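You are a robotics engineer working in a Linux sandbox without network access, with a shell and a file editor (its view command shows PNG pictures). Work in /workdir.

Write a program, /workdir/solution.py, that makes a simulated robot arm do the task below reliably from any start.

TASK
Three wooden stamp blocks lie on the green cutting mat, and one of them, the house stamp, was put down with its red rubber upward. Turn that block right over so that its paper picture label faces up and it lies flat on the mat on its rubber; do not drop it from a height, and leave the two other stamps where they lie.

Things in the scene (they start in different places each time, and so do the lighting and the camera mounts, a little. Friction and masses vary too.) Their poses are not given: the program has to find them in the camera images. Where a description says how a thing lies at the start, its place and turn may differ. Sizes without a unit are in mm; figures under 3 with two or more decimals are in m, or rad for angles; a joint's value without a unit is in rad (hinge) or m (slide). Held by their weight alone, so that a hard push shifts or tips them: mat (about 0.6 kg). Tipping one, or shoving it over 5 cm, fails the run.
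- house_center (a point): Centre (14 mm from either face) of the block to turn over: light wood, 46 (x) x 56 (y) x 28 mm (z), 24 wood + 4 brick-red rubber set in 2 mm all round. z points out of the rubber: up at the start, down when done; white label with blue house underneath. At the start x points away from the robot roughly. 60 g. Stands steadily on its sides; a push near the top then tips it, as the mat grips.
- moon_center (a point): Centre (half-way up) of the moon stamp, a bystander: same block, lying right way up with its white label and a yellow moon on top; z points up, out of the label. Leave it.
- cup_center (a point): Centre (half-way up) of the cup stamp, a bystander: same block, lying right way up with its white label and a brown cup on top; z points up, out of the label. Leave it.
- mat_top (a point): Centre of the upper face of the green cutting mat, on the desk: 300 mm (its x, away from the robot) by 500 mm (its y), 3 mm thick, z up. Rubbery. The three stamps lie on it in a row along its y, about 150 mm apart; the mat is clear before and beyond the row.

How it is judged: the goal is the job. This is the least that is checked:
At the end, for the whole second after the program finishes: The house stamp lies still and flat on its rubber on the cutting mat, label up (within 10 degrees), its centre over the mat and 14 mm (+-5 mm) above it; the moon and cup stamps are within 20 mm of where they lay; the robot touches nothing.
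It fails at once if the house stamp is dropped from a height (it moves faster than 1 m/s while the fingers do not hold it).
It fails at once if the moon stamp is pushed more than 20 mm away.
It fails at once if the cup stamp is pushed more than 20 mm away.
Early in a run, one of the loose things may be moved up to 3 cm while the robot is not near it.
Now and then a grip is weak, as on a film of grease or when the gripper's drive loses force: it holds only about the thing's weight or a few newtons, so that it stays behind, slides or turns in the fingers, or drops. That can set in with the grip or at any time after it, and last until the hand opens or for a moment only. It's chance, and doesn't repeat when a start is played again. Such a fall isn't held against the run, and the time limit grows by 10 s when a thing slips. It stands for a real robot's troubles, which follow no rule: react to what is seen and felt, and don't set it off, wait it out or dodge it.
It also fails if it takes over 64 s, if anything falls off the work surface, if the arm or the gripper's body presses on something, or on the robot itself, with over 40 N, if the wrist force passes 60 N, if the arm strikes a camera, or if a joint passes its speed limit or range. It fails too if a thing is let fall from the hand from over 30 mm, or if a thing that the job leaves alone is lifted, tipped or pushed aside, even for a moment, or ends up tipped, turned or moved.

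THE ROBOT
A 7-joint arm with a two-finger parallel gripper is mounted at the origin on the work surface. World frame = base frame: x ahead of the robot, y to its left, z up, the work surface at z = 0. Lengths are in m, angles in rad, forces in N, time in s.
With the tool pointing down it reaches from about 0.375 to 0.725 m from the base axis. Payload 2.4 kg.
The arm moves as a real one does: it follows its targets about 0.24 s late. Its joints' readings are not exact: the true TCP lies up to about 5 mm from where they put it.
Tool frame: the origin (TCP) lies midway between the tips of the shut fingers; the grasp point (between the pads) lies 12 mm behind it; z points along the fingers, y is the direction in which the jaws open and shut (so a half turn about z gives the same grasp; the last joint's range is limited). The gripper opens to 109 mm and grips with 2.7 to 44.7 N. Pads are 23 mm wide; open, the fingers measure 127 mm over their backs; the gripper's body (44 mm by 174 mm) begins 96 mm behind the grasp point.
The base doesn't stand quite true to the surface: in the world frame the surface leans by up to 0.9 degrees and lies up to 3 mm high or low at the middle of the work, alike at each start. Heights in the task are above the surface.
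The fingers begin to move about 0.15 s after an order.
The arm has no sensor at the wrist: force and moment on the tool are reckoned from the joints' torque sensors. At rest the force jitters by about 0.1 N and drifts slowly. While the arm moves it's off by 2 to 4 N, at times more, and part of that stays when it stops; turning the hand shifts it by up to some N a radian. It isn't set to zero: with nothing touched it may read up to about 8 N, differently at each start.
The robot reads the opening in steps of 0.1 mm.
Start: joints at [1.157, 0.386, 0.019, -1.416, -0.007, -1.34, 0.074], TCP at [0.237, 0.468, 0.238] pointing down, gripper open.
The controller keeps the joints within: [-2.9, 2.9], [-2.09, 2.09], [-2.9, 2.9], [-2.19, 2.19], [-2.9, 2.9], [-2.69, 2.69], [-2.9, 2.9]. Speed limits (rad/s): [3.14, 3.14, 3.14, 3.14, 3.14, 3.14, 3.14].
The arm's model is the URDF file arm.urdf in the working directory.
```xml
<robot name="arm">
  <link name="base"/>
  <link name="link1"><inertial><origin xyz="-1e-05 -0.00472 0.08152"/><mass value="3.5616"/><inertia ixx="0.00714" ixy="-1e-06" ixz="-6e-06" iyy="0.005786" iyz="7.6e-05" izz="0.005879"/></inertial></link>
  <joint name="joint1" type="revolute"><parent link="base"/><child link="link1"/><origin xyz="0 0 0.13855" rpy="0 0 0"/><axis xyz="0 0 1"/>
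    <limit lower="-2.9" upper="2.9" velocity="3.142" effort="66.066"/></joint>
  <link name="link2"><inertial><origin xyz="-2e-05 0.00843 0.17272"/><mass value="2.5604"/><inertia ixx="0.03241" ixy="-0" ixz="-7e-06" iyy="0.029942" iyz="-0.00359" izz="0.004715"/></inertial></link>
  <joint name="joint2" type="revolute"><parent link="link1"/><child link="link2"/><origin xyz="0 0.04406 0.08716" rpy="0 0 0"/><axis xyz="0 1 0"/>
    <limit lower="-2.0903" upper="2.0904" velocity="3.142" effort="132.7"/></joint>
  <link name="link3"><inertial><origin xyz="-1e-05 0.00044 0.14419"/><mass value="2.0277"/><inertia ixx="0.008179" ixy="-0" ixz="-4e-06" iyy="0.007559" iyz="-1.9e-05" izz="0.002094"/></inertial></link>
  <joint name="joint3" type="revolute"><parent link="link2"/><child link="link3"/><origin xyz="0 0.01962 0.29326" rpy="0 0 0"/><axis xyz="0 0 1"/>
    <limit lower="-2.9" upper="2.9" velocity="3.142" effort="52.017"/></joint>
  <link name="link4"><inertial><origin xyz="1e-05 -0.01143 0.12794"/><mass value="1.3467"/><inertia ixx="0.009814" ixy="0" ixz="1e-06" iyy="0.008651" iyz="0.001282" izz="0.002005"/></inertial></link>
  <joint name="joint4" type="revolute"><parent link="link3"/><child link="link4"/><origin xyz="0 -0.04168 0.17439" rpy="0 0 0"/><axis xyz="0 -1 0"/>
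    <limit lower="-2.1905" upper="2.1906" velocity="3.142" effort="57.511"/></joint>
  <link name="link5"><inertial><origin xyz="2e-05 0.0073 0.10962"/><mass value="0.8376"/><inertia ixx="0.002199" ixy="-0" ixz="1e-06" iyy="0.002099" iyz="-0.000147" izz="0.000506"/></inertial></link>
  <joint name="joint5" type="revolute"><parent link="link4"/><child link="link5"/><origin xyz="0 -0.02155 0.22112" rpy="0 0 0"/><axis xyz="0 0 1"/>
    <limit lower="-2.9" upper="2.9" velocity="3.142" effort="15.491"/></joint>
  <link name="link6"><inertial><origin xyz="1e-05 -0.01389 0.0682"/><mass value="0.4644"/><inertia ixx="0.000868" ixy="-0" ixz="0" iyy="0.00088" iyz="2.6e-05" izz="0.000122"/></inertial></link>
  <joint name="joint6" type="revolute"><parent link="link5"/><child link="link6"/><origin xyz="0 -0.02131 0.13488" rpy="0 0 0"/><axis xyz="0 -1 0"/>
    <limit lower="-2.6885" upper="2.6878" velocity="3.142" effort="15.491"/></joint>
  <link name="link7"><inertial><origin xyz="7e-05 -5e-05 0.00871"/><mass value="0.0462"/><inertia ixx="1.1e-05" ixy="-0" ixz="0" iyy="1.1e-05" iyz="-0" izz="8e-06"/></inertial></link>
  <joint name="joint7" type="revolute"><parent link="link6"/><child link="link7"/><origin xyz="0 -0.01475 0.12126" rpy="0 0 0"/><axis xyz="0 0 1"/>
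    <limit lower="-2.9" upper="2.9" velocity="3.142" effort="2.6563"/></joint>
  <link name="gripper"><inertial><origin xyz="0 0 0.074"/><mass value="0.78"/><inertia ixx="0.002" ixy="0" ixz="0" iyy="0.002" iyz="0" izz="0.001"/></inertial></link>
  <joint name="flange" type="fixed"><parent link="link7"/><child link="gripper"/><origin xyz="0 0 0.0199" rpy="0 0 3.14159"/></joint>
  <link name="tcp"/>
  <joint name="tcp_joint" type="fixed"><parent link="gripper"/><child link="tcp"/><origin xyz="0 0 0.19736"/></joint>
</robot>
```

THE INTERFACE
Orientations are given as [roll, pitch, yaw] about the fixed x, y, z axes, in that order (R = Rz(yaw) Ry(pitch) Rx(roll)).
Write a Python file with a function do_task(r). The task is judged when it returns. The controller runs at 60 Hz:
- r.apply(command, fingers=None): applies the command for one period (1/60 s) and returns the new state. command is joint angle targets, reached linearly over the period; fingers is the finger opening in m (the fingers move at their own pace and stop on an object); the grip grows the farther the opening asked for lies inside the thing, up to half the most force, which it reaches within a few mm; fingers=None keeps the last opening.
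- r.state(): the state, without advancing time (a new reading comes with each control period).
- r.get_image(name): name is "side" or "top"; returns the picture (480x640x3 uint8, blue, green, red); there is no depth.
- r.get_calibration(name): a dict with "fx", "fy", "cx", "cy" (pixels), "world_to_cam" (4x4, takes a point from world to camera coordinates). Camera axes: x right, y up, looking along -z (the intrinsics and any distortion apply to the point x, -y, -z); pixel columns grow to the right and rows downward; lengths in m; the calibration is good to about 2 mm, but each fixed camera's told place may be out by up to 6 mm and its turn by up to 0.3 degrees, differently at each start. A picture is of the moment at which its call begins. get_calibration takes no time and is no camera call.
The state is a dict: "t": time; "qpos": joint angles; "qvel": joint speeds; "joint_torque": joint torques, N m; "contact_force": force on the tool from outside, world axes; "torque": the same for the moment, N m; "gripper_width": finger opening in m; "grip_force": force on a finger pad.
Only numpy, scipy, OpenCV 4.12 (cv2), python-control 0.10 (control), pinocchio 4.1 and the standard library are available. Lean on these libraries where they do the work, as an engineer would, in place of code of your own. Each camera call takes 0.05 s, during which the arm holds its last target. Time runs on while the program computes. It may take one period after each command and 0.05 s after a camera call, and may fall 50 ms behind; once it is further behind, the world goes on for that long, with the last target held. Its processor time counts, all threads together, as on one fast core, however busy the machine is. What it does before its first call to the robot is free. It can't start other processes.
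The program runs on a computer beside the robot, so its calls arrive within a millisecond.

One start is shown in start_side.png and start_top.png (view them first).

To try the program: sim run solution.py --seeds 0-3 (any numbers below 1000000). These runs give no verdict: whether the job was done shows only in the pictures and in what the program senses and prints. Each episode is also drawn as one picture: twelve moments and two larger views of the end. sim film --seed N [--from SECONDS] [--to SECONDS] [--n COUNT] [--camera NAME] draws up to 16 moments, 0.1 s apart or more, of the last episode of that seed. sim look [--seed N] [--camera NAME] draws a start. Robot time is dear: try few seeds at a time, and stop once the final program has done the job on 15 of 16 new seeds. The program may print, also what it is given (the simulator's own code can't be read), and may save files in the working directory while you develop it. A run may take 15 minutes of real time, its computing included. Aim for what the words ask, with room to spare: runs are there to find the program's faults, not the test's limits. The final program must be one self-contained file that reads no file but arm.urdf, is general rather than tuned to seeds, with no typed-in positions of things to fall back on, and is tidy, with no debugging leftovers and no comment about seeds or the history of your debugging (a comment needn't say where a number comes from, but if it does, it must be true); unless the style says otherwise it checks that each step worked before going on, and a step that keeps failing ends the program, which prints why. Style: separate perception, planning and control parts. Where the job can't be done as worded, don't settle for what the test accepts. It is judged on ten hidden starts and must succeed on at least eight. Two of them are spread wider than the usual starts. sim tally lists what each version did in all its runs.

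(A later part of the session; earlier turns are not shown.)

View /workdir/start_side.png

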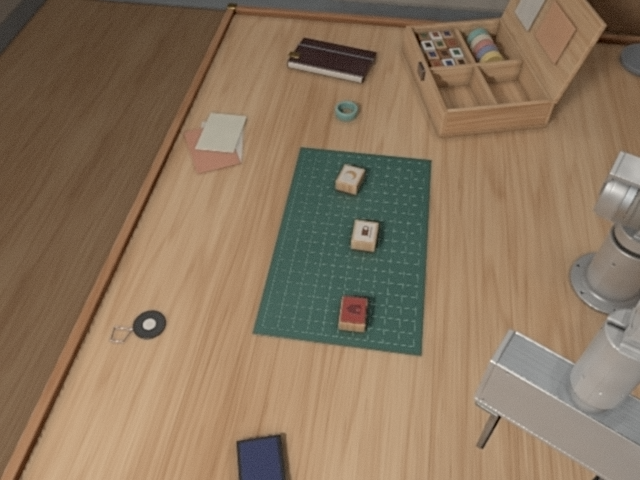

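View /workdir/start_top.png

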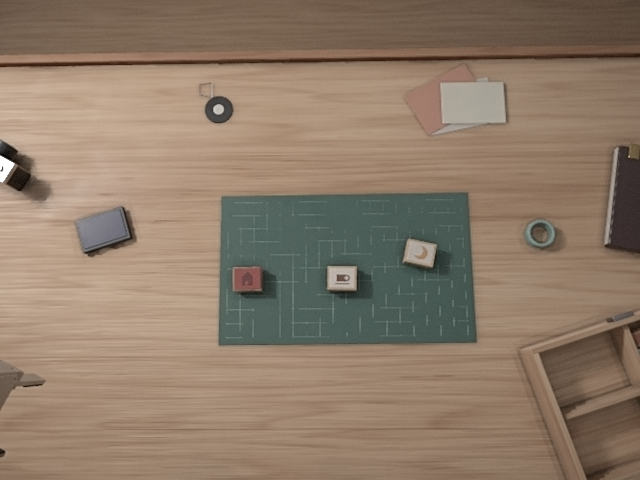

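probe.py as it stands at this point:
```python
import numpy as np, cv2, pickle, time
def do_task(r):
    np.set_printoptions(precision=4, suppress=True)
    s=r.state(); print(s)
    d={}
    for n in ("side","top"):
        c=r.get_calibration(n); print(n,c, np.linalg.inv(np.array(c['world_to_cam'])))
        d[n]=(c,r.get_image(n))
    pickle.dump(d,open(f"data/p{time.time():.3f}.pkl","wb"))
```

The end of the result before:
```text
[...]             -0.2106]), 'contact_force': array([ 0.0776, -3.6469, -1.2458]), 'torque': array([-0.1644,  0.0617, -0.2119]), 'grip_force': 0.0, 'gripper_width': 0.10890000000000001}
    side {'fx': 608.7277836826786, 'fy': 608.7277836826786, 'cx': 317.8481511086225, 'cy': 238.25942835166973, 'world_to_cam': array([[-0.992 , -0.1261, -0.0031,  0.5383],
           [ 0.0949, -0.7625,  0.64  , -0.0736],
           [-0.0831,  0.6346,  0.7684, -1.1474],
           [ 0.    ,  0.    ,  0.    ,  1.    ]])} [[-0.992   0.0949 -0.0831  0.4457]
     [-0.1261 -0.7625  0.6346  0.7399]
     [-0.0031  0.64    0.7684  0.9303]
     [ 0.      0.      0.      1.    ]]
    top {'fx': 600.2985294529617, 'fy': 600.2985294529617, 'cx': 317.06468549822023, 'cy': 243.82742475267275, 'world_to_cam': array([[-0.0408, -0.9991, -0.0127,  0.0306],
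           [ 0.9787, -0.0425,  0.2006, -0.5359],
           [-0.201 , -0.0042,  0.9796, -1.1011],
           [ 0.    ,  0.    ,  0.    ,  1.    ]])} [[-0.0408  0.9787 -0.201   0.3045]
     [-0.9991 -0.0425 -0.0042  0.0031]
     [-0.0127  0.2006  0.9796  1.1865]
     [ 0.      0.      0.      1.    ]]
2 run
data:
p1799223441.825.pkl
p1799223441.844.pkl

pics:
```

```bash
cd /workdir; sim look --seed 2; sim look --seed 3 --camera top; ls pics; sim run probe.py --seeds 2-13 | grep -c ran; ls data pics
cat > mont.py <<'E'
import pickle,glob,cv2,numpy as np
fs=sorted(glob.glob('data/p*.pkl'))
for n in('top','side'):
    ims=[cv2.resize(pickle.load(open(f,'rb'))[n][1],(480,360),interpolation=cv2.INTER_AREA) for f in fs[:12]]
    cv2.imwrite(f'm_{n}.png',np.vstack([np.hstack(ims[i:i+4]) for i in (0,4,8)]))
E
python3 mont.py
```

View /workdir/m_top.png

View /workdir/m_side.png

```text
picture: /workdir/pics/look_1.png
picture: /workdir/pics/look_2.png
look_1.png
look_2.png
12
data:
p1799223441.825.pkl
p1799223441.844.pkl
p1799223455.801.pkl
p1799223456.081.pkl
p1799223456.515.pkl
p1799223456.577.pkl
p1799223457.968.pkl
p1799223458.413.pkl
p1799223458.931.pkl
p1799223458.982.pkl
p1799223460.222.pkl
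p1799223460.936.pkl
p1799223461.203.pkl
p1799223461.221.pkl

pics:
look_1.png
look_2.png
```

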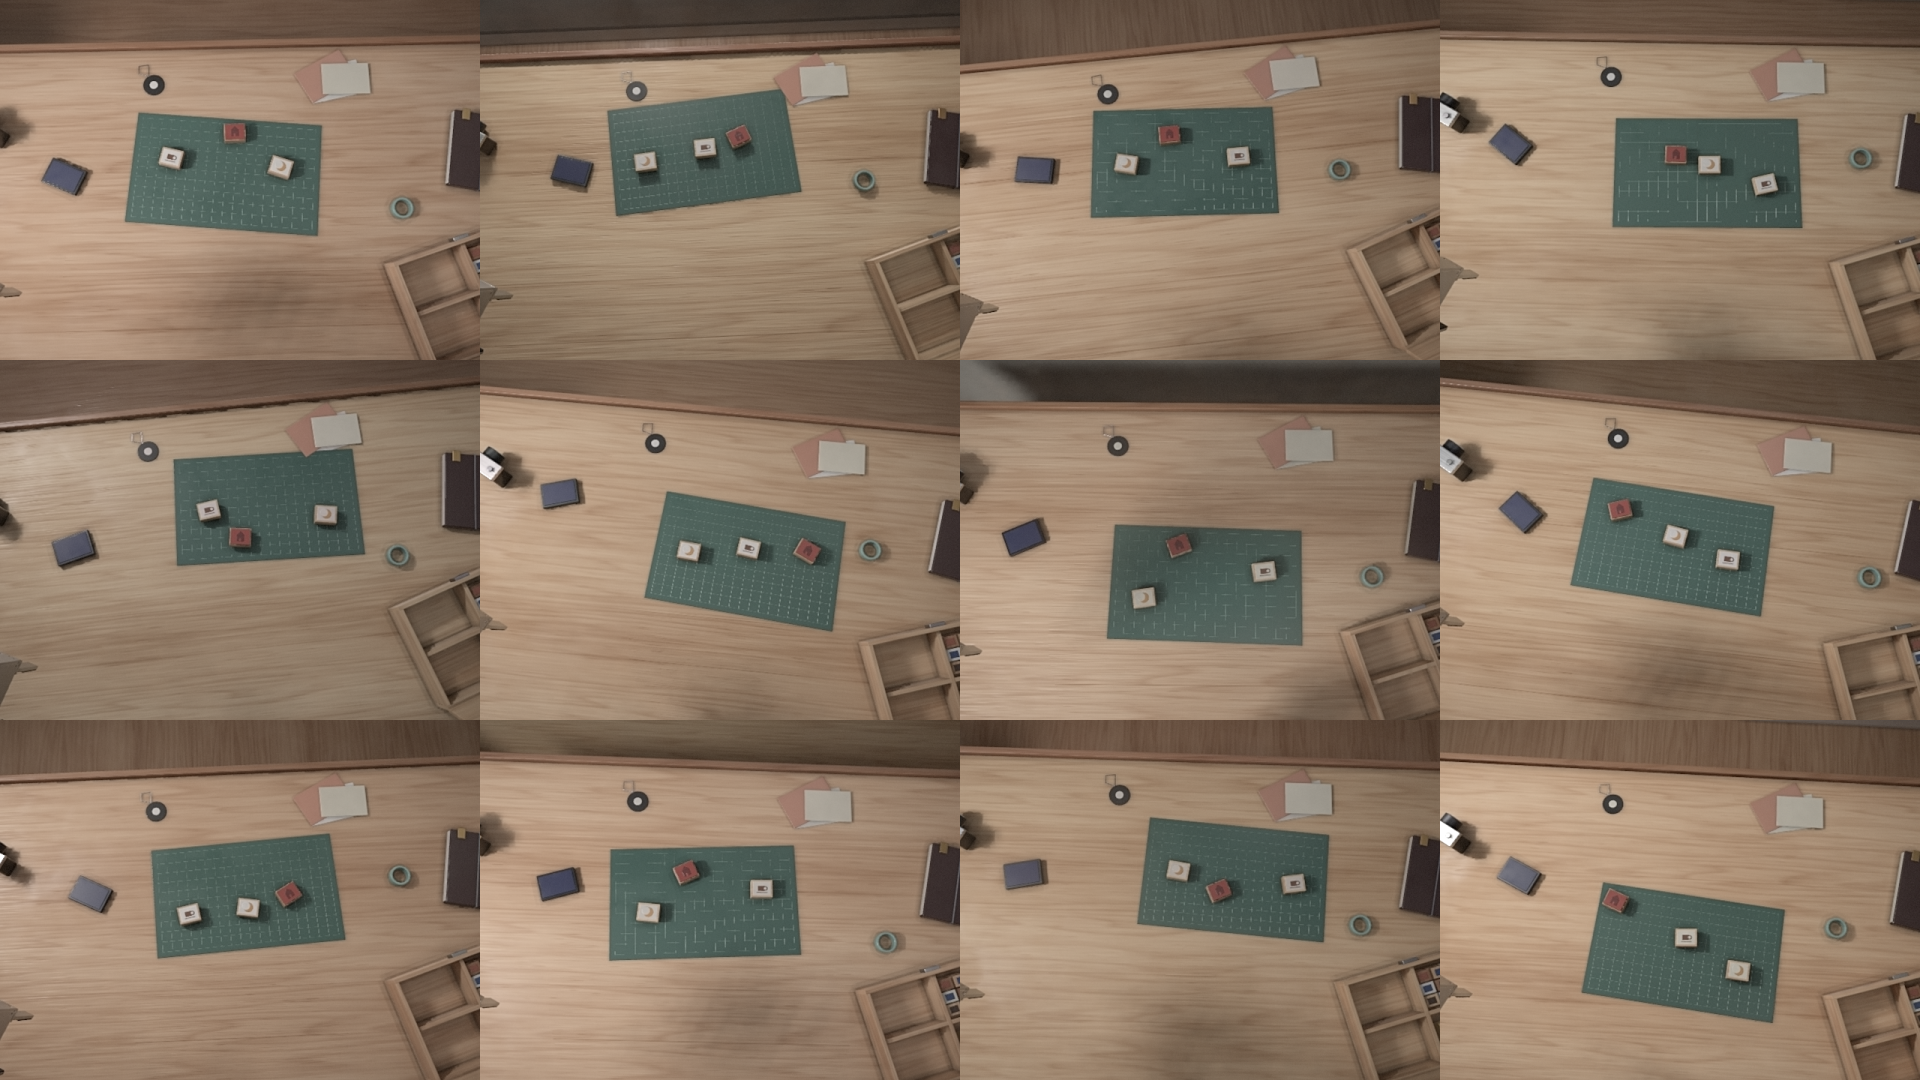

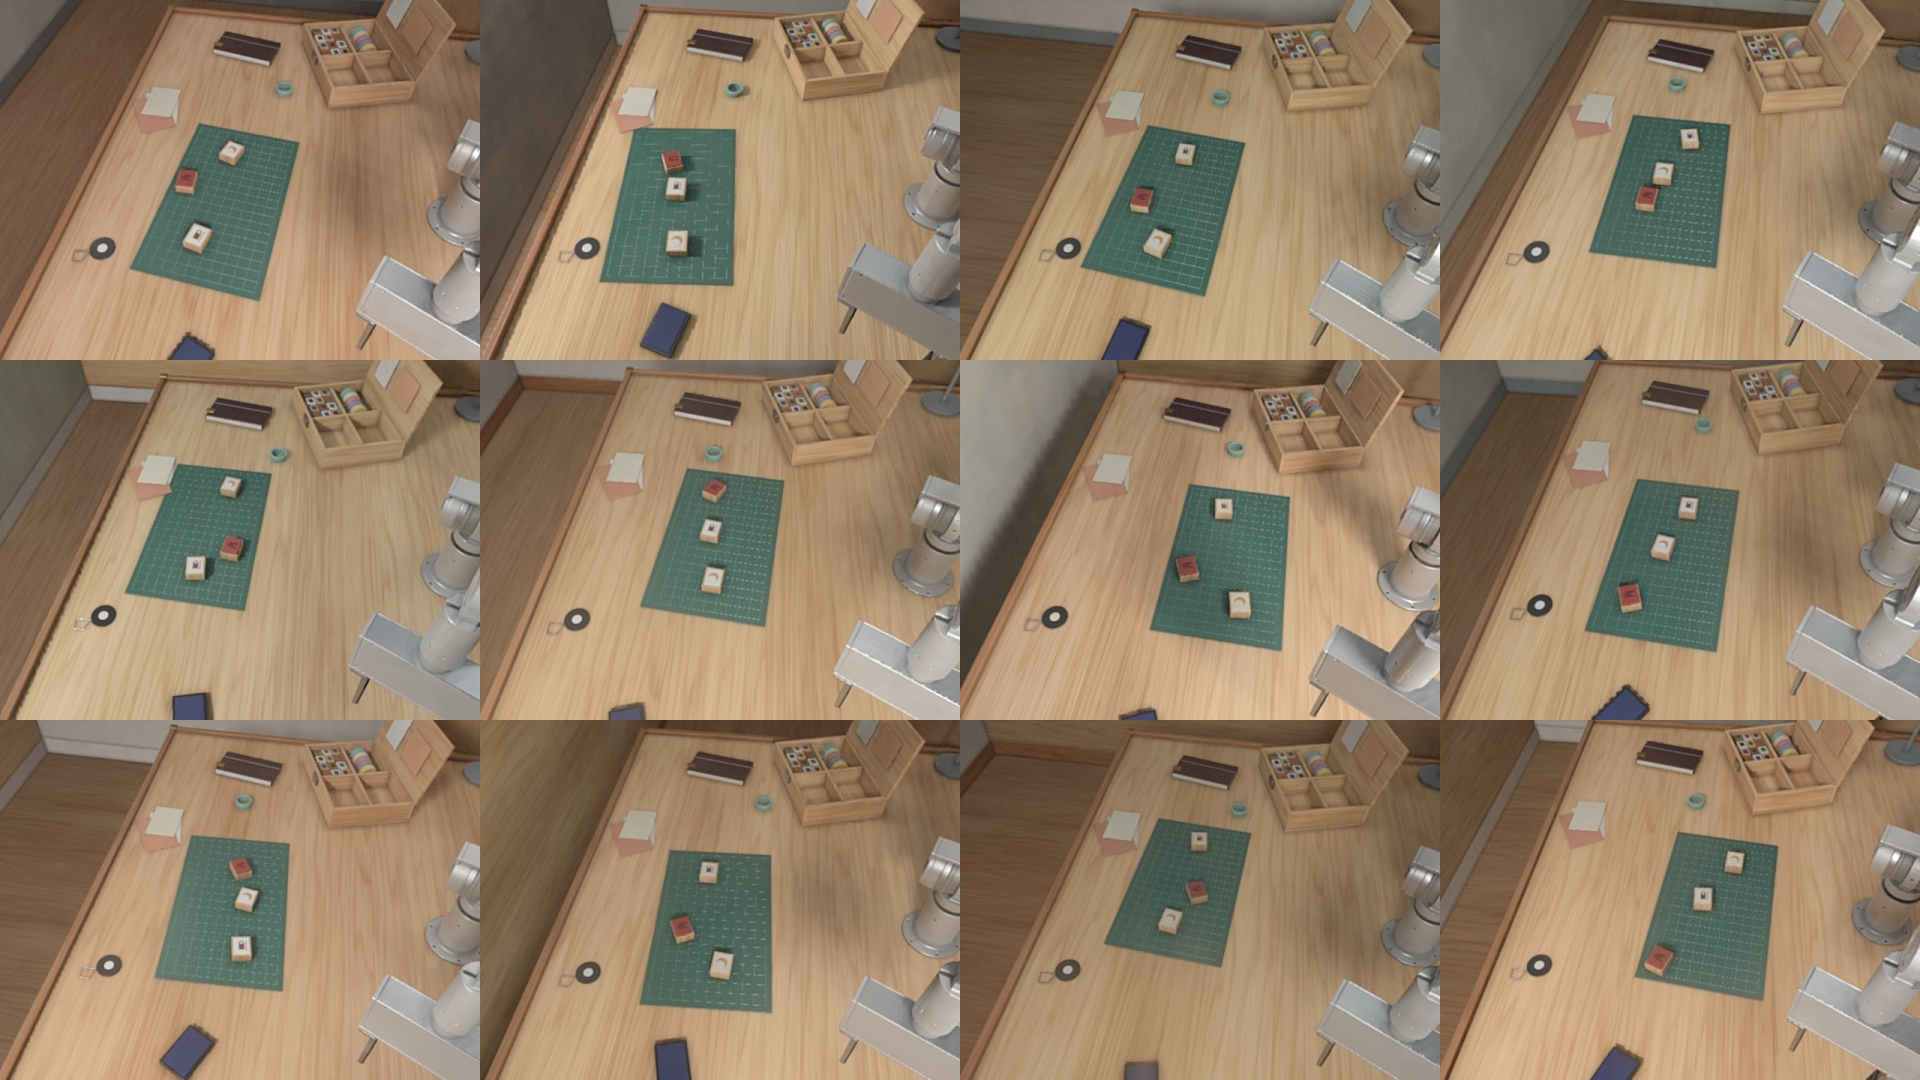

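```bash
cd /workdir; cat > crop.py <<'E'
import pickle,glob,cv2,numpy as np
fs=sorted(glob.glob('data/p*.pkl'))
rows=[]
for f in [fs[i] for i in (0,1,3,4,6,11)]:
    d=pickle.load(open(f,'rb')); row=[]
    for n in('top','side'):
        im=d[n][1]; F=im.astype(float)+1; g=(F[...,1]-F[...,2])/F.sum(2)
        red=cv2.blur(-g,(9,9)); y,x=np.unravel_index(red.argmax(),red.shape)
        m=g>0.05
        print(n,'red',im[y,x],g[y,x].round(2),np.percentile(g[max(0,y-8):y+8,x-8:x+8],[10,50,90]).round(2),'mat',np.median(im[m],0),np.percentile(g[m],[5,50,95]).round(2))
        c=lambda a:cv2.resize(a[y-35:y+35,x-55:x+55],None,fx=4,fy=4,interpolation=cv2.INTER_NEAREST)
        row+= [c(im), c(cv2.applyColorMap(np.clip(128+g*400,0,255).astype('uint8'),cv2.COLORMAP_JET))]
    rows.append(np.hstack(row))
cv2.imwrite('c.png',np.vstack(rows))
E
python3 crop.py
```

View /workdir/c.png

View /workdir/pics/look_1.png

```text
top red [ 78  81 135] -0.18 [-0.2  -0.18 -0.14] mat [ 93. 100.  80.] [0.06 0.07 0.08]
side red [ 71  76 150] -0.25 [-0.24 -0.22 -0.1 ] mat [ 98. 107.  79.] [0.07 0.1  0.11]
top red [ 72  76 123] -0.17 [-0.18 -0.16 -0.07] mat [85. 91. 75.] [0.05 0.06 0.07]
side red [ 76  80 151] -0.23 [-0.25 -0.22 -0.12] mat [ 99. 107.  78.] [0.08 0.1  0.11]
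top red [ 73  76 123] -0.17 [-0.2  -0.18 -0.15] mat [81. 87. 70.] [0.06 0.07 0.08]
side red [ 72  77 146] -0.23 [-0.24 -0.22 -0.08] mat [90. 99. 70.] [0.08 0.11 0.12]
top red [ 76  79 126] -0.17 [-0.19 -0.17 -0.14] mat [81. 86. 69.] [0.06 0.07 0.08]
side red [ 60  63 119] -0.23 [-0.22 -0.2  -0.15] mat [ 99. 107.  78.] [0.08 0.1  0.12]
top red [ 66  70 110] -0.16 [-0.17 -0.15 -0.09] mat [84. 90. 75.] [0.05 0.06 0.07]
side red [ 61  66 128] -0.24 [-0.24 -0.22 -0.14] mat [ 95. 104.  75.] [0.08 0.1  0.11]
top red [ 78  83 138] -0.18 [-0.19 -0.17 -0.09] mat [84. 91. 74.] [0.06 0.07 0.08]
side red [ 78  89 156] -0.21 [-0.21 -0.19 -0.09] mat [ 92. 102.  80.] [0.06 0.08 0.1 ]
```

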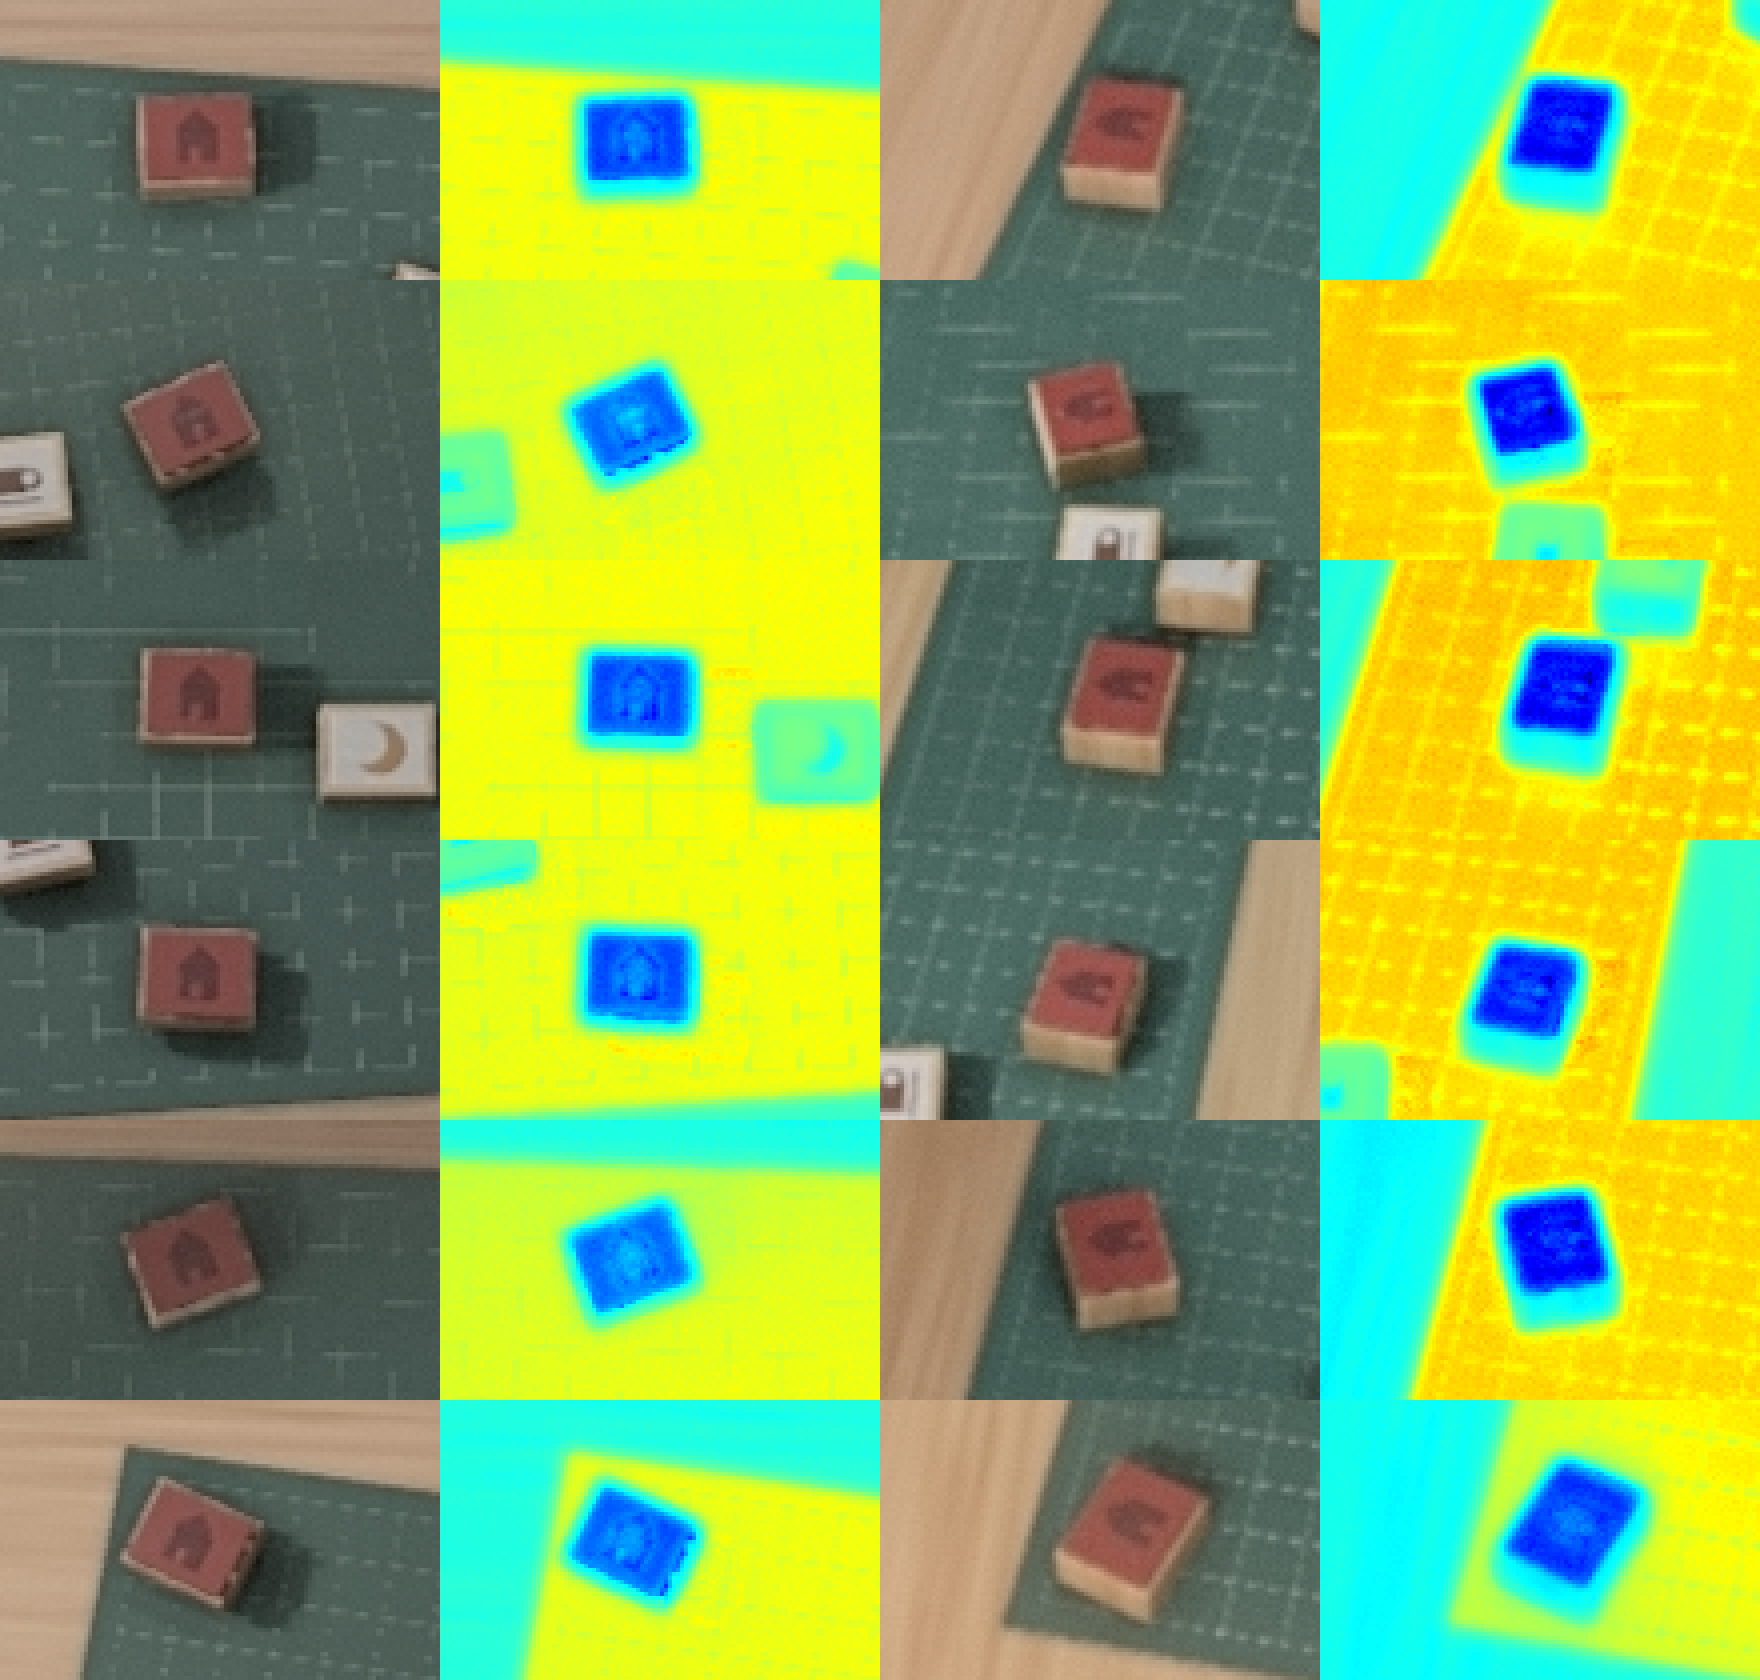

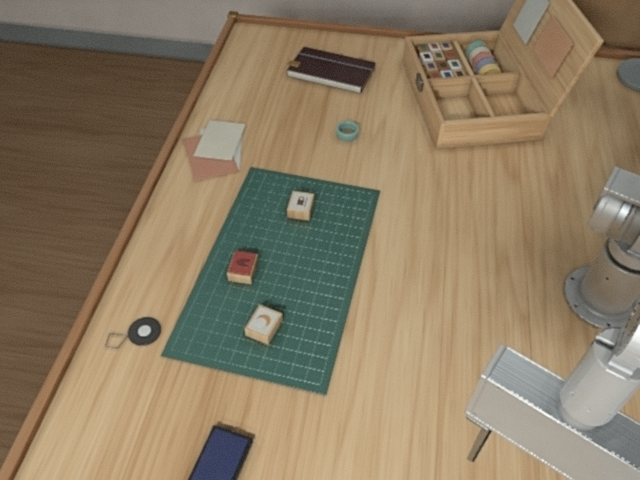

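```bash
cd /workdir; mkdir -p src; cat > src/a_head.py <<'E'
"""Turn the house stamp over, from rubber up to label up.

The hand cannot lie level so close to the mat, so the block is turned in two
quarter turns about the jaw axis: gripped with the hand leaning one way, set
down with it leaning the other way. Every move is planned from what the cameras
show, so the same loop also recovers a block that has slipped.

Parts: perception (Camera, View, Perception), planning (Kinematics, Planner),
control (Arm) and the task loop (do_task).
"""
import itertools
import os
from dataclasses import dataclass, replace

import cv2
import numpy as np
import pinocchio as pin
from scipy.interpolate import PchipInterpolator
from scipy.optimize import least_squares

cv2.setNumThreads(1)


# =============================================================================
# The things in the scene
# =============================================================================

BLOCK_HALF = np.array([0.023, 0.028, 0.014])    # block z points out of the rubber
RUBBER_THICKNESS = 0.004
RUBBER_INSET = 0.002
MAT_HALF = np.array([0.150, 0.250])
MAT_TOP = 0.003                                 # nominal height of the mat's face
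UP = np.array([0.0, 0.0, 1.0])


class TaskError(Exception):
    """The job cannot go on; the message says why."""


def rot_x(angle):
    return pin.utils.rotate("x", float(angle))


def rot_y(angle):
    return pin.utils.rotate("y", float(angle))


def rot_z(angle):
    return pin.utils.rotate("z", float(angle))


def wrap(angle, period=2 * np.pi):
    return (angle + period / 2) % period - period / 2


def box_points(low, high, counts=(2, 2, 2)):
    """A grid of points filling a box; by default its eight corners."""
    return np.array(list(itertools.product(*map(np.linspace, low, high, counts))))


# The ways a block can rest. On a side, its rubber faces +x at zero yaw.
RESTS = {
    "rubber up": np.eye(3),
    "label up": rot_x(np.pi),
    "on long side": rot_y(np.pi / 2),
    "on short side": rot_y(np.pi / 2) @ rot_z(np.pi / 2),
}


@dataclass(frozen=True)
class Block:
    """A stamp at rest on the mat."""
    xy: np.ndarray
    yaw: float
    rest: str

    @property
    def rotation(self):
        return rot_z(self.yaw) @ RESTS[self.rest]

    @property
    def half_height(self):
        return float(np.abs(RESTS[self.rest][2]) @ BLOCK_HALF)

    @property
    def centre(self):
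        return np.append(self.xy, MAT_TOP + self.half_height)

    def to_world(self, points):
        return points @ self.rotation.T + self.centre

    def distance(self, points):
        """Signed distance of each point from the block."""
        excess = np.abs((points - self.centre) @ self.rotation) - BLOCK_HALF
        return np.linalg.norm(np.maximum(excess, 0), axis=-1) + np.minimum(excess.max(-1), 0)

    def __str__(self):
        return (f"{self.rest} at ({self.xy[0]:.4f}, {self.xy[1]:.4f}), "
                f"yaw {np.degrees(self.yaw):.0f} deg")


@dataclass(frozen=True)
class Mat:
    xy: np.ndarray
    yaw: float

    def to_world(self, local_xy):
        return local_xy @ rot_z(self.yaw)[:2, :2].T + self.xy

    def margin(self, points):
        """How far inside the mat's edge each point lies (negative outside)."""
        local = (points[..., :2] - self.xy) @ rot_z(self.yaw)[:2, :2]
        return (MAT_HALF - np.abs(local)).min(-1)

    def outline(self):
        corners = self.to_world(MAT_HALF * [[1, 1], [1, -1], [-1, -1], [-1, 1]])
        return np.column_stack([corners, np.full(4, MAT_TOP)])


@dataclass(frozen=True)
class Scene:
    mat: Mat
    house: Block        # None when it cannot be seen
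    bystanders: tuple


E
cat > src/b_perc.py <<'E'
# =============================================================================
# Perception
# =============================================================================

# Pictures are reduced to a "tone": the red-minus-green share of each pixel,
# scaled so that the mat is 0 and wood is 1. Shadows hardly change it.
TONE_WOOD, TONE_RUBBER, TONE_LABEL = 1.0, 1.65, 0.62
GREEN_SHARE = 0.025                         # least green-minus-red share of the mat
CAMERA_WEIGHTS = {"top": 0.6, "side": 0.4}  # the steeper view is less hurt by height errors
GLOW = 0.0007                               # a bright block looks this much larger on the dark mat
MIN_VISIBLE = 0.8                           # share of a block that a view must show
MAX_MISFIT = 0.35                           # rms tone error above which a match is rejected

WOOD_CORNERS = box_points(-BLOCK_HALF - GLOW, BLOCK_HALF - [0, 0, RUBBER_THICKNESS] + GLOW)
RUBBER_CORNERS = box_points(
    [*(RUBBER_INSET - BLOCK_HALF[:2]), BLOCK_HALF[2] - RUBBER_THICKNESS],
    [*(BLOCK_HALF[:2] - RUBBER_INSET), BLOCK_HALF[2]])
LABEL_CORNERS = box_points(-BLOCK_HALF + [0.001, 0.001, 0], BLOCK_HALF - [0.001, 0.001, 0], (2, 2, 1))
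BLOCK_CORNERS = box_points(-BLOCK_HALF, BLOCK_HALF)


def fill_hull(image, pixels, value):
    hull = cv2.convexHull(np.round(np.clip(pixels, -4000, 4000) * 16).astype(np.int32))
    cv2.fillConvexPoly(image, hull, value, shift=4)


def parabola_offset(before, middle, after):
    """Place of the minimum of three evenly spaced samples, from the middle one."""
    curvature = before - 2 * middle + after
    return float(np.clip((before - after) / (2 * curvature), -1, 1)) if curvature > 0 else 0.0


class Camera:
    """Pinhole model of a fixed camera."""

    def __init__(self, calibration):
        to_world = np.linalg.inv(np.asarray(calibration["world_to_cam"], float))
        self.axes = to_world[:3, :3] * [1, -1, -1]
        self.position = to_world[:3, 3]
        self.focal = np.array([calibration["fx"], calibration["fy"]])
        self.principal = np.array([calibration["cx"], calibration["cy"]])

    def project(self, points):
        local = (points - self.position) @ self.axes
        return local[..., :2] / np.maximum(local[..., 2:], 0.02) * self.focal + self.principal

    def to_plane(self, pixels, height):
        """World xy at which the pixels' rays cross a given height."""
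        flat = (pixels - self.principal) / self.focal
        rays = np.concatenate([flat, np.ones_like(flat[..., :1])], -1) @ self.axes.T
        return self.position[:2] + rays[..., :2] * (height - self.position[2]) / rays[..., 2:]


@dataclass(frozen=True)
class Match:
    xy: np.ndarray
    cost: float         # the lower, the more of the picture the block explains
    visible: float
    misfit: float


class View:
    """One picture, with the arm masked out."""

    HALF = 30           # half size of a block template, in pixels
    SUPERSAMPLE = 3

    def __init__(self, camera, weight, image, arm_hulls):
        self.camera, self.weight = camera, weight
        colour = image.astype(np.float32) + 1
        self.green = (colour[..., 1] - colour[..., 2]) / colour.sum(2)
        self.clear = 1 - self.paint(arm_hulls)
        self.on_mat = self.tone = None

    def paint(self, hulls):
        mask = np.zeros(self.green.shape, np.uint8)
        for points in hulls:
            fill_hull(mask, self.camera.project(points), 1)
        return mask

    def mat_border(self):
        """World xy of the visible border of the large green patches."""
        mask = (cv2.blur(self.green, (3, 3)) > GREEN_SHARE).astype(np.uint8) & self.clear
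        mask = cv2.morphologyEx(mask, cv2.MORPH_OPEN, np.ones((5, 5), np.uint8))
        contours, _ = cv2.findContours(mask, cv2.RETR_EXTERNAL, cv2.CHAIN_APPROX_NONE)
        contours = [c for c in contours if cv2.contourArea(c) > 3000]
        if not contours:
            return np.empty((0, 2))
        pixels = max(contours, key=cv2.contourArea)[::3, 0]
        away_from_arm = cv2.erode(self.clear, np.ones((7, 7), np.uint8))
        pixels = pixels[away_from_arm[pixels[:, 1], pixels[:, 0]] > 0]
        return self.camera.to_plane(pixels.astype(float), MAT_TOP)

    def set_mat(self, mat):
        """Scale the tone between the mat and the wooden desk around it."""
        self.on_mat = self.paint([mat.outline()])
        around = cv2.dilate(self.on_mat, np.ones((41, 41), np.uint8)) - self.on_mat
        mat_pixels, desk_pixels = (self.green[(m & self.clear) > 0] for m in (self.on_mat, around))
        if min(mat_pixels.size, desk_pixels.size) < 500:
            self.clear[:] = 0
            self.tone = np.zeros_like(self.green)
            return
        mat_level, desk_level = np.median(mat_pixels), np.median(desk_pixels)
        self.tone = np.clip((mat_level - self.green) / (mat_level - desk_level), -0.2, 1.9)

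    def usable(self, others):
        """Mask of the pixels that show neither the arm nor the other blocks."""
        return self.clear & (1 - self.paint([b.to_world(BLOCK_CORNERS * 1.08) for b in others]))

    def template(self, block):
        """The block's cover, tone and squared tone, drawn about its centre."""
        scale, size = self.SUPERSAMPLE, 2 * self.HALF + 1
        origin = self.camera.project(block.centre) - self.HALF
        layers = [(WOOD_CORNERS, TONE_WOOD), (RUBBER_CORNERS, TONE_RUBBER)]
        towards_camera = (self.camera.position - block.centre) @ block.rotation[:, 2]
        if towards_camera < 0:
            layers = layers[::-1] + [(LABEL_CORNERS, TONE_LABEL)]
        canvas = np.zeros((size * scale, size * scale, 3), np.uint8)
        for corners, tone in layers:
            pixels = self.camera.project(block.to_world(corners)) - origin
            fill_hull(canvas, (pixels + 0.5) * scale - 0.5, (80, 80 * tone, 80 * tone ** 2))
        return cv2.resize(canvas, (size, size), interpolation=cv2.INTER_AREA).astype(np.float32) / 80

    def matcher(self, centre, reach, others):
        """A function that finds a given block's best place within reach of a point.

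        The cost is the squared tone error with the block drawn in, less that
        with bare mat or desk, so it is a correlation of three channels.
        """
        radius = int(reach * self.camera.focal[0] / np.linalg.norm(centre - self.camera.position))
        size = (2 * (radius + self.HALF) + 1,) * 2
        middle = np.round(self.camera.project(centre))
        tone, use, desk = (cv2.getRectSubPix(a.astype(np.float32), size, tuple(middle))
                           for a in (self.tone, self.usable(others), 1 - self.on_mat))
        channels = cv2.merge([use * (tone ** 2 - (tone - desk) ** 2), -2 * use * tone, use])

        def match(block):
            template = self.template(block)
            costs = cv2.matchTemplate(channels, template, cv2.TM_CCORR)
            col, row = np.add(cv2.minMaxLoc(costs[1:-1, 1:-1])[2], 1)
            shift = [col + parabola_offset(*costs[row, col - 1:col + 2]),
                     row + parabola_offset(*costs[row - 1:row + 2, col])]
            window = np.s_[row:row + len(template), col:col + len(template)]
            cover = template[..., 0]
            seen = use[window] * cover
            error = tone[window] - template[..., 1] / np.maximum(cover, 1e-3)
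            core = seen * (cover > 0.99)
            return Match(xy=self.camera.to_plane(middle - radius + shift, block.centre[2]),
                         cost=float(costs[row, col]), visible=seen.sum() / cover.sum(),
                         misfit=np.sqrt((core * error ** 2).sum() / (core.sum() + 1e-6)))
        return match


class Perception:
    """Keeps track of the mat and the three stamps with both cameras."""

    def __init__(self, robot):
        self.robot = robot
        self.cameras = {name: Camera(robot.get_calibration(name)) for name in CAMERA_WEIGHTS}
        self.scene = None

    def look(self, arm_hulls):
        """Take a picture with each camera and return the scene."""
        views = [View(camera, CAMERA_WEIGHTS[name], self.robot.get_image(name), arm_hulls)
                 for name, camera in self.cameras.items()]
        mat = self._track_mat(views) if self.scene else self._find_mat(views)
        for view in views:
            view.set_mat(mat)
        if self.scene:
            bystanders = tuple(self._fit_block(views, b.xy, ["label up"], [], reach=0.038) or b
                               for b in self.scene.bystanders)
            house = self._find_block(views, mat, RESTS, bystanders)
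        else:
            house = self._find_block(views, mat, RESTS, [], least_tone=1.3)
            if house is None:
                raise TaskError("no stamp with its red rubber showing is on the mat")
            bystanders = ()
            for _ in range(2):
                block = self._find_block(views, mat, ["label up"], [house, *bystanders])
                if block is None:
                    raise TaskError("cannot find both of the other stamps")
                bystanders += (block,)
        self.scene = Scene(mat, house, bystanders)
        return self.scene

    @staticmethod
    def _fit_mat(border, guess):
        start = np.append(guess.xy, guess.yaw)
        fit = least_squares(lambda v: np.append(Mat(v[:2], v[2]).margin(border), 0.05 * (v - start)),
                            start, loss="cauchy", f_scale=0.002, max_nfev=30)
        return Mat(fit.x[:2], fit.x[2])

    def _find_mat(self, views):
        """Find the mat in each view, and shift the cameras so that they agree on it."""
        mats = []
        for view in views:
            border = view.mat_border()
            if len(border) < 100:
                raise TaskError("cannot see the green mat")
            centre, sides, angle = cv2.minAreaRect(border.astype(np.float32))
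            yaw = wrap(np.radians(angle + (90 if sides[0] > sides[1] else 0)), np.pi)
            mats.append(self._fit_mat(border, Mat(np.array(centre), yaw)))
        weights = [view.weight for view in views]
        agreed = Mat(np.average([m.xy for m in mats], 0, weights),
                     np.average([m.yaw for m in mats], 0, weights))
        for view, mat in zip(views, mats):
            view.camera.position[:2] += agreed.xy - mat.xy
        return agreed

    def _track_mat(self, views):
        border = np.vstack([view.mat_border() for view in views])
        border = border[np.abs(self.scene.mat.margin(border)) < 0.04]
        return self._fit_mat(border, self.scene.mat) if len(border) > 100 else self.scene.mat

    def _find_block(self, views, mat, rests, others, least_tone=0.35):
        """Fit a block to the largest patch on the mat that the others do not explain."""
        axes = [np.arange(-half, half, 0.004) for half in MAT_HALF]
        grid = mat.to_world(np.stack(np.meshgrid(*axes), -1))
        points = np.dstack([grid, np.full(grid.shape[:2], MAT_TOP + 0.02)])
        evidence, weights = 0.0, 0.1
        for view in views:
            pixels = view.camera.project(points).astype(np.float32)
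            use = view.usable(others) & cv2.erode(view.on_mat, np.ones((5, 5), np.uint8))
            hit, seen = (cv2.remap(a.astype(np.float32), pixels, None, cv2.INTER_LINEAR)
                         for a in (use * (view.tone > least_tone), use))
            evidence, weights = evidence + view.weight * hit, weights + view.weight * seen
        evidence = cv2.GaussianBlur(evidence / weights, (0, 0), 3.5)
        peak = np.unravel_index(evidence.argmax(), evidence.shape)
        if evidence[peak] < 0.15:
            return None
        return self._fit_block(views, grid[peak], rests, others, reach=0.024)

    @staticmethod
    def _fit_block(views, xy, rests, others, reach):
        """The rest, yaw and place near xy that explain the pictures best, or None."""
        def best(candidates, reach):
            matchers = [view.matcher(candidates[0].centre, reach, others) for view in views]
            results = [[match(block) for match in matchers] for block in candidates]
            index = np.argmin([sum(m.cost for m in matches) for matches in results])
            good = [(view, m) for view, m in zip(views, results[index])
                    if m.visible > MIN_VISIBLE and m.misfit < MAX_MISFIT]
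            if not good:
                return None, []
            place = np.average([m.xy for _, m in good], 0, [view.weight for view, _ in good])
            return replace(candidates[index], xy=place), [view for view, _ in good]

        block, views = best([Block(xy, yaw, rest) for rest in rests
                             for yaw in np.radians(np.arange(-90, 90 if "up" in rest else 270, 12))], reach)
        if block:
            block, views = best([replace(block, yaw=block.yaw + turn)
                                 for turn in np.radians(np.arange(-9, 10, 1.5))], 0.012)
        return block


E
cat > testp.py <<'E'
import pickle,glob,time,sys
exec(open('src/a_head.py').read()+open('src/b_perc.py').read())
class R:
    def __init__(s,d): s.d=d
    def get_calibration(s,n): return s.d[n][0]
    def get_image(s,n): return s.d[n][1]
def overlay(P,imgs,sc,c=None,k=3):
    out=[]
    for n,cam in P.cameras.items():
        im=cv2.resize(imgs[n],None,fx=k,fy=k,interpolation=cv2.INTER_CUBIC)
        for b in [sc.house,*sc.bystanders]:
            if b is None: continue
            for C,col in((WOOD_CORNERS,(255,255,0)),(RUBBER_CORNERS,(0,255,255))):
                cv2.polylines(im,[cv2.convexHull(((cam.project(b.to_world(C))+.5)*k-.5).round().astype(np.int32))],True,col,1)
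        cv2.polylines(im,[((cam.project(sc.mat.outline())+.5)*k).astype(np.int32)],True,(255,0,255),1)
        p=cam.project(sc.house.centre if sc.house else np.append(sc.mat.xy,0))*k
        out.append(cv2.getRectSubPix(im,(320,260),tuple(p)))
    return np.hstack(out)
if __name__=='__main__':
  rows=[]
  for f in sorted(glob.glob('data/p*.pkl')):
    d=pickle.load(open(f,'rb')); P=Perception(R(d)); p0={n:c.position.copy() for n,c in P.cameras.items()}
    t=time.process_time(); sc=P.look([]); t1=time.process_time(); sc2=P.look([]); t2=time.process_time()
    print(f'{t1-t:.2f} {t2-t1:.2f}',sc.house,'|',sc2.house,'disagree',((P.cameras['top'].position-p0['top'])[:2]/.4*1e3).round(1), sc.mat.xy.round(3))
    vs=[View(c,1,d[n][1],[]) for n,c in P.cameras.items()]
    for v in vs:
        v.set_mat(sc.mat); print('    ',[ (lambda m:(((m.xy-b.xy)*1e3).round(1).tolist(),round(m.cost),round(float(m.misfit),2)))(v.matcher(b.centre,.012,[])(b)) for b in (sc.house,*sc.bystanders)])
    rows.append(overlay(P,{n:d[n][1] for n in d},sc))
  cv2.imwrite('c.png',np.vstack([np.hstack(rows[i:i+3]) for i in (0,3,6,9)]))
E
python3 testp.py
```

View /workdir/c.png

```text
0.43 0.43 rubber up at (0.6826, 0.0023), yaw 0 deg | rubber up at (0.6826, 0.0023), yaw 0 deg disagree [-7.7  4.1] [0.583 0.026]
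     [([0.3, -1.0], -1926, 0.23), ([-0.1, -1.6], -388, 0.15), ([0.6, 0.2], -388, 0.17)]
     [([-0.5, 1.4], -1803, 0.23), ([0.1, 2.5], -466, 0.14), ([-0.8, -0.3], -626, 0.15)]
0.42 0.42 rubber up at (0.6716, -0.0553), yaw 25 deg | rubber up at (0.6716, -0.0553), yaw 25 deg disagree [ 4.2 -4.9] [0.647 0.041]
     [([-0.6, 0.8], -1836, 0.29), ([-0.6, 0.9], -376, 0.17), ([-0.5, 1.7], -378, 0.18)]
     [([0.9, -1.1], -1591, 0.27), ([0.9, -1.3], -485, 0.18), ([0.7, -2.6], -576, 0.2)]
0.41 0.42 rubber up at (0.6931, 0.0599), yaw 0 deg | rubber up at (0.6931, 0.0599), yaw 0 deg disagree [-0.3  7.4] [0.624 0.026]
     [([0.0, 0.2], -1879, 0.24), ([0.0, 0.9], -380, 0.17), ([-0.2, -1.2], -372, 0.18)]
     [([-0.0, -0.3], -1883, 0.23), ([-0.0, -1.3], -592, 0.16), ([0.3, 1.8], -407, 0.14)]
0.41 0.40 rubber up at (0.6058, 0.0288), yaw 0 deg | rubber up at (0.6058, 0.0288), yaw 0 deg disagree [-1.9  5.4] [ 0.567 -0.056]
     [([-0.6, 1.5], -1941, 0.25), ([-0.2, 0.7], -396, 0.17), ([-0.4, 0.2], -379, 0.19)]
     [([0.9, -2.2], -1958, 0.21), ([0.3, -1.0], -372, 0.16), ([0.5, -0.3], -488, 0.16)]
0.42 0.42 rubber up at (0.5544, -0.0087), yaw -8 deg | rubber up at (0.5544, -0.0087), yaw -8 deg disagree [-0.2 -2.8] [ 0.641 -0.087]
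     [([-0.6, -2.9], -2118, 0.27), ([-1.3, -4.1], -526, 0.24), ([-0.3, -3.6], -480, 0.21)]
     [([0.9, 4.3], -1924, 0.25), ([2.1, 6.2], -438, 0.2), ([0.5, 5.4], -560, 0.2)]
0.42 0.42 rubber up at (0.5509, -0.2195), yaw -25 deg | rubber up at (0.5509, -0.2195), yaw -25 deg disagree [-10.2 -10.8] [ 0.519 -0.061]
     [([-4.6, -4.3], -1931, 0.21), ([-3.9, -3.8], -348, 0.17), ([-4.4, -4.5], -323, 0.17)]
     [([6.9, 6.5], -1386, 0.22), ([5.8, 5.7], -482, 0.15), ([6.6, 6.7], -383, 0.16)]
0.43 0.43 rubber up at (0.5478, 0.0464), yaw 21 deg | rubber up at (0.5478, 0.0464), yaw 21 deg disagree [10.4 -2.8] [ 0.447 -0.023]
     [([3.5, -2.9], -1971, 0.22), ([3.9, -4.1], -347, 0.17), ([3.5, -2.9], -360, 0.17)]
     [([-5.3, 4.4], -2020, 0.22), ([-5.9, 6.1], -385, 0.15), ([-5.3, 4.3], -589, 0.16)]
0.43 0.43 rubber up at (0.6206, 0.1839), yaw 20 deg | rubber up at (0.6206, 0.1839), yaw 20 deg disagree [-0.3 -0.9] [0.549 0.034]
     [([-0.0, -2.2], -1892, 0.24), ([-0.2, -2.8], -387, 0.16), ([-0.0, -3.0], -376, 0.17)]
     [([0.0, 3.3], -2405, 0.21), ([0.3, 4.3], -503, 0.15), ([0.0, 4.5], -406, 0.14)]
0.42 0.43 rubber up at (0.5739, -0.1280), yaw 30 deg | rubber up at (0.5739, -0.1280), yaw 30 deg disagree [-4.   9.5] [ 0.588 -0.021]
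     [([0.8, -1.8], -1928, 0.22), ([0.7, -1.3], -330, 0.16), ([1.5, 0.1], -354, 0.15)]
     [([-1.3, 2.6], -1459, 0.23), ([-1.0, 2.0], -380, 0.16), ([-2.3, -0.1], -461, 0.15)]
0.42 0.43 rubber up at (0.6263, 0.0711), yaw 25 deg | rubber up at (0.6263, 0.0711), yaw 25 deg disagree [-2.1 -1.4] [0.556 0.019]
     [([0.4, 0.2], -1951, 0.23), ([0.3, -0.5], -363, 0.19), ([0.3, 0.6], -368, 0.18)]
     [([-0.6, -0.4], -1953, 0.22), ([-0.5, 0.7], -358, 0.16), ([-0.5, -0.9], -485, 0.15)]
0.42 0.43 rubber up at (0.5611, -0.0571), yaw 24 deg | rubber up at (0.5611, -0.0571), yaw 24 deg disagree [-1.7 10. ] [ 0.604 -0.106]
     [([0.3, -0.2], -1905, 0.23), ([0.4, -0.6], -372, 0.18), ([0.0, -1.3], -401, 0.2)]
     [([-0.5, 0.2], -1470, 0.23), ([-0.6, 0.9], -439, 0.17), ([-0.0, 1.9], -324, 0.14)]
0.44 0.44 rubber up at (0.5448, 0.1827), yaw -21 deg | rubber up at (0.5448, 0.1827), yaw -21 deg disagree [ 11.  -10.4] [ 0.43  -0.009]
     [([-0.4, -3.4], -1781, 0.21), ([-0.4, -3.9], -379, 0.15), ([-0.4, -3.8], -344, 0.15)]
     [([0.6, 5.1], -2287, 0.2), ([0.6, 5.8], -360, 0.12), ([0.7, 5.7], -345, 0.15)]
0.43 0.44 rubber up at (0.4540, -0.2251), yaw -34 deg | rubber up at (0.4540, -0.2251), yaw -34 deg disagree [ 9.3 -9.8] [ 0.498 -0.026]
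     [([1.5, -1.1], -2064, 0.25), ([2.1, -3.0], -351, 0.16), ([2.7, -2.4], -352, 0.17)]
     [([-2.2, 1.7], -1299, 0.21), ([-3.2, 4.5], -380, 0.16), ([-4.1, 3.7], -457, 0.15)]
0.44 0.43 rubber up at (0.5838, 0.0013), yaw -8 deg | rubber up at (0.5838, 0.0013), yaw -8 deg disagree [-13.7 -12.8] [0.573 0.086]
     [([-1.1, -2.7], -1937, 0.25), ([-1.2, -1.7], -376, 0.17), ([-0.6, -2.6], -353, 0.18)]
     [([1.7, 4.0], -1626, 0.22), ([1.7, 2.5], -637, 0.17), ([1.0, 3.9], -506, 0.17)]
```

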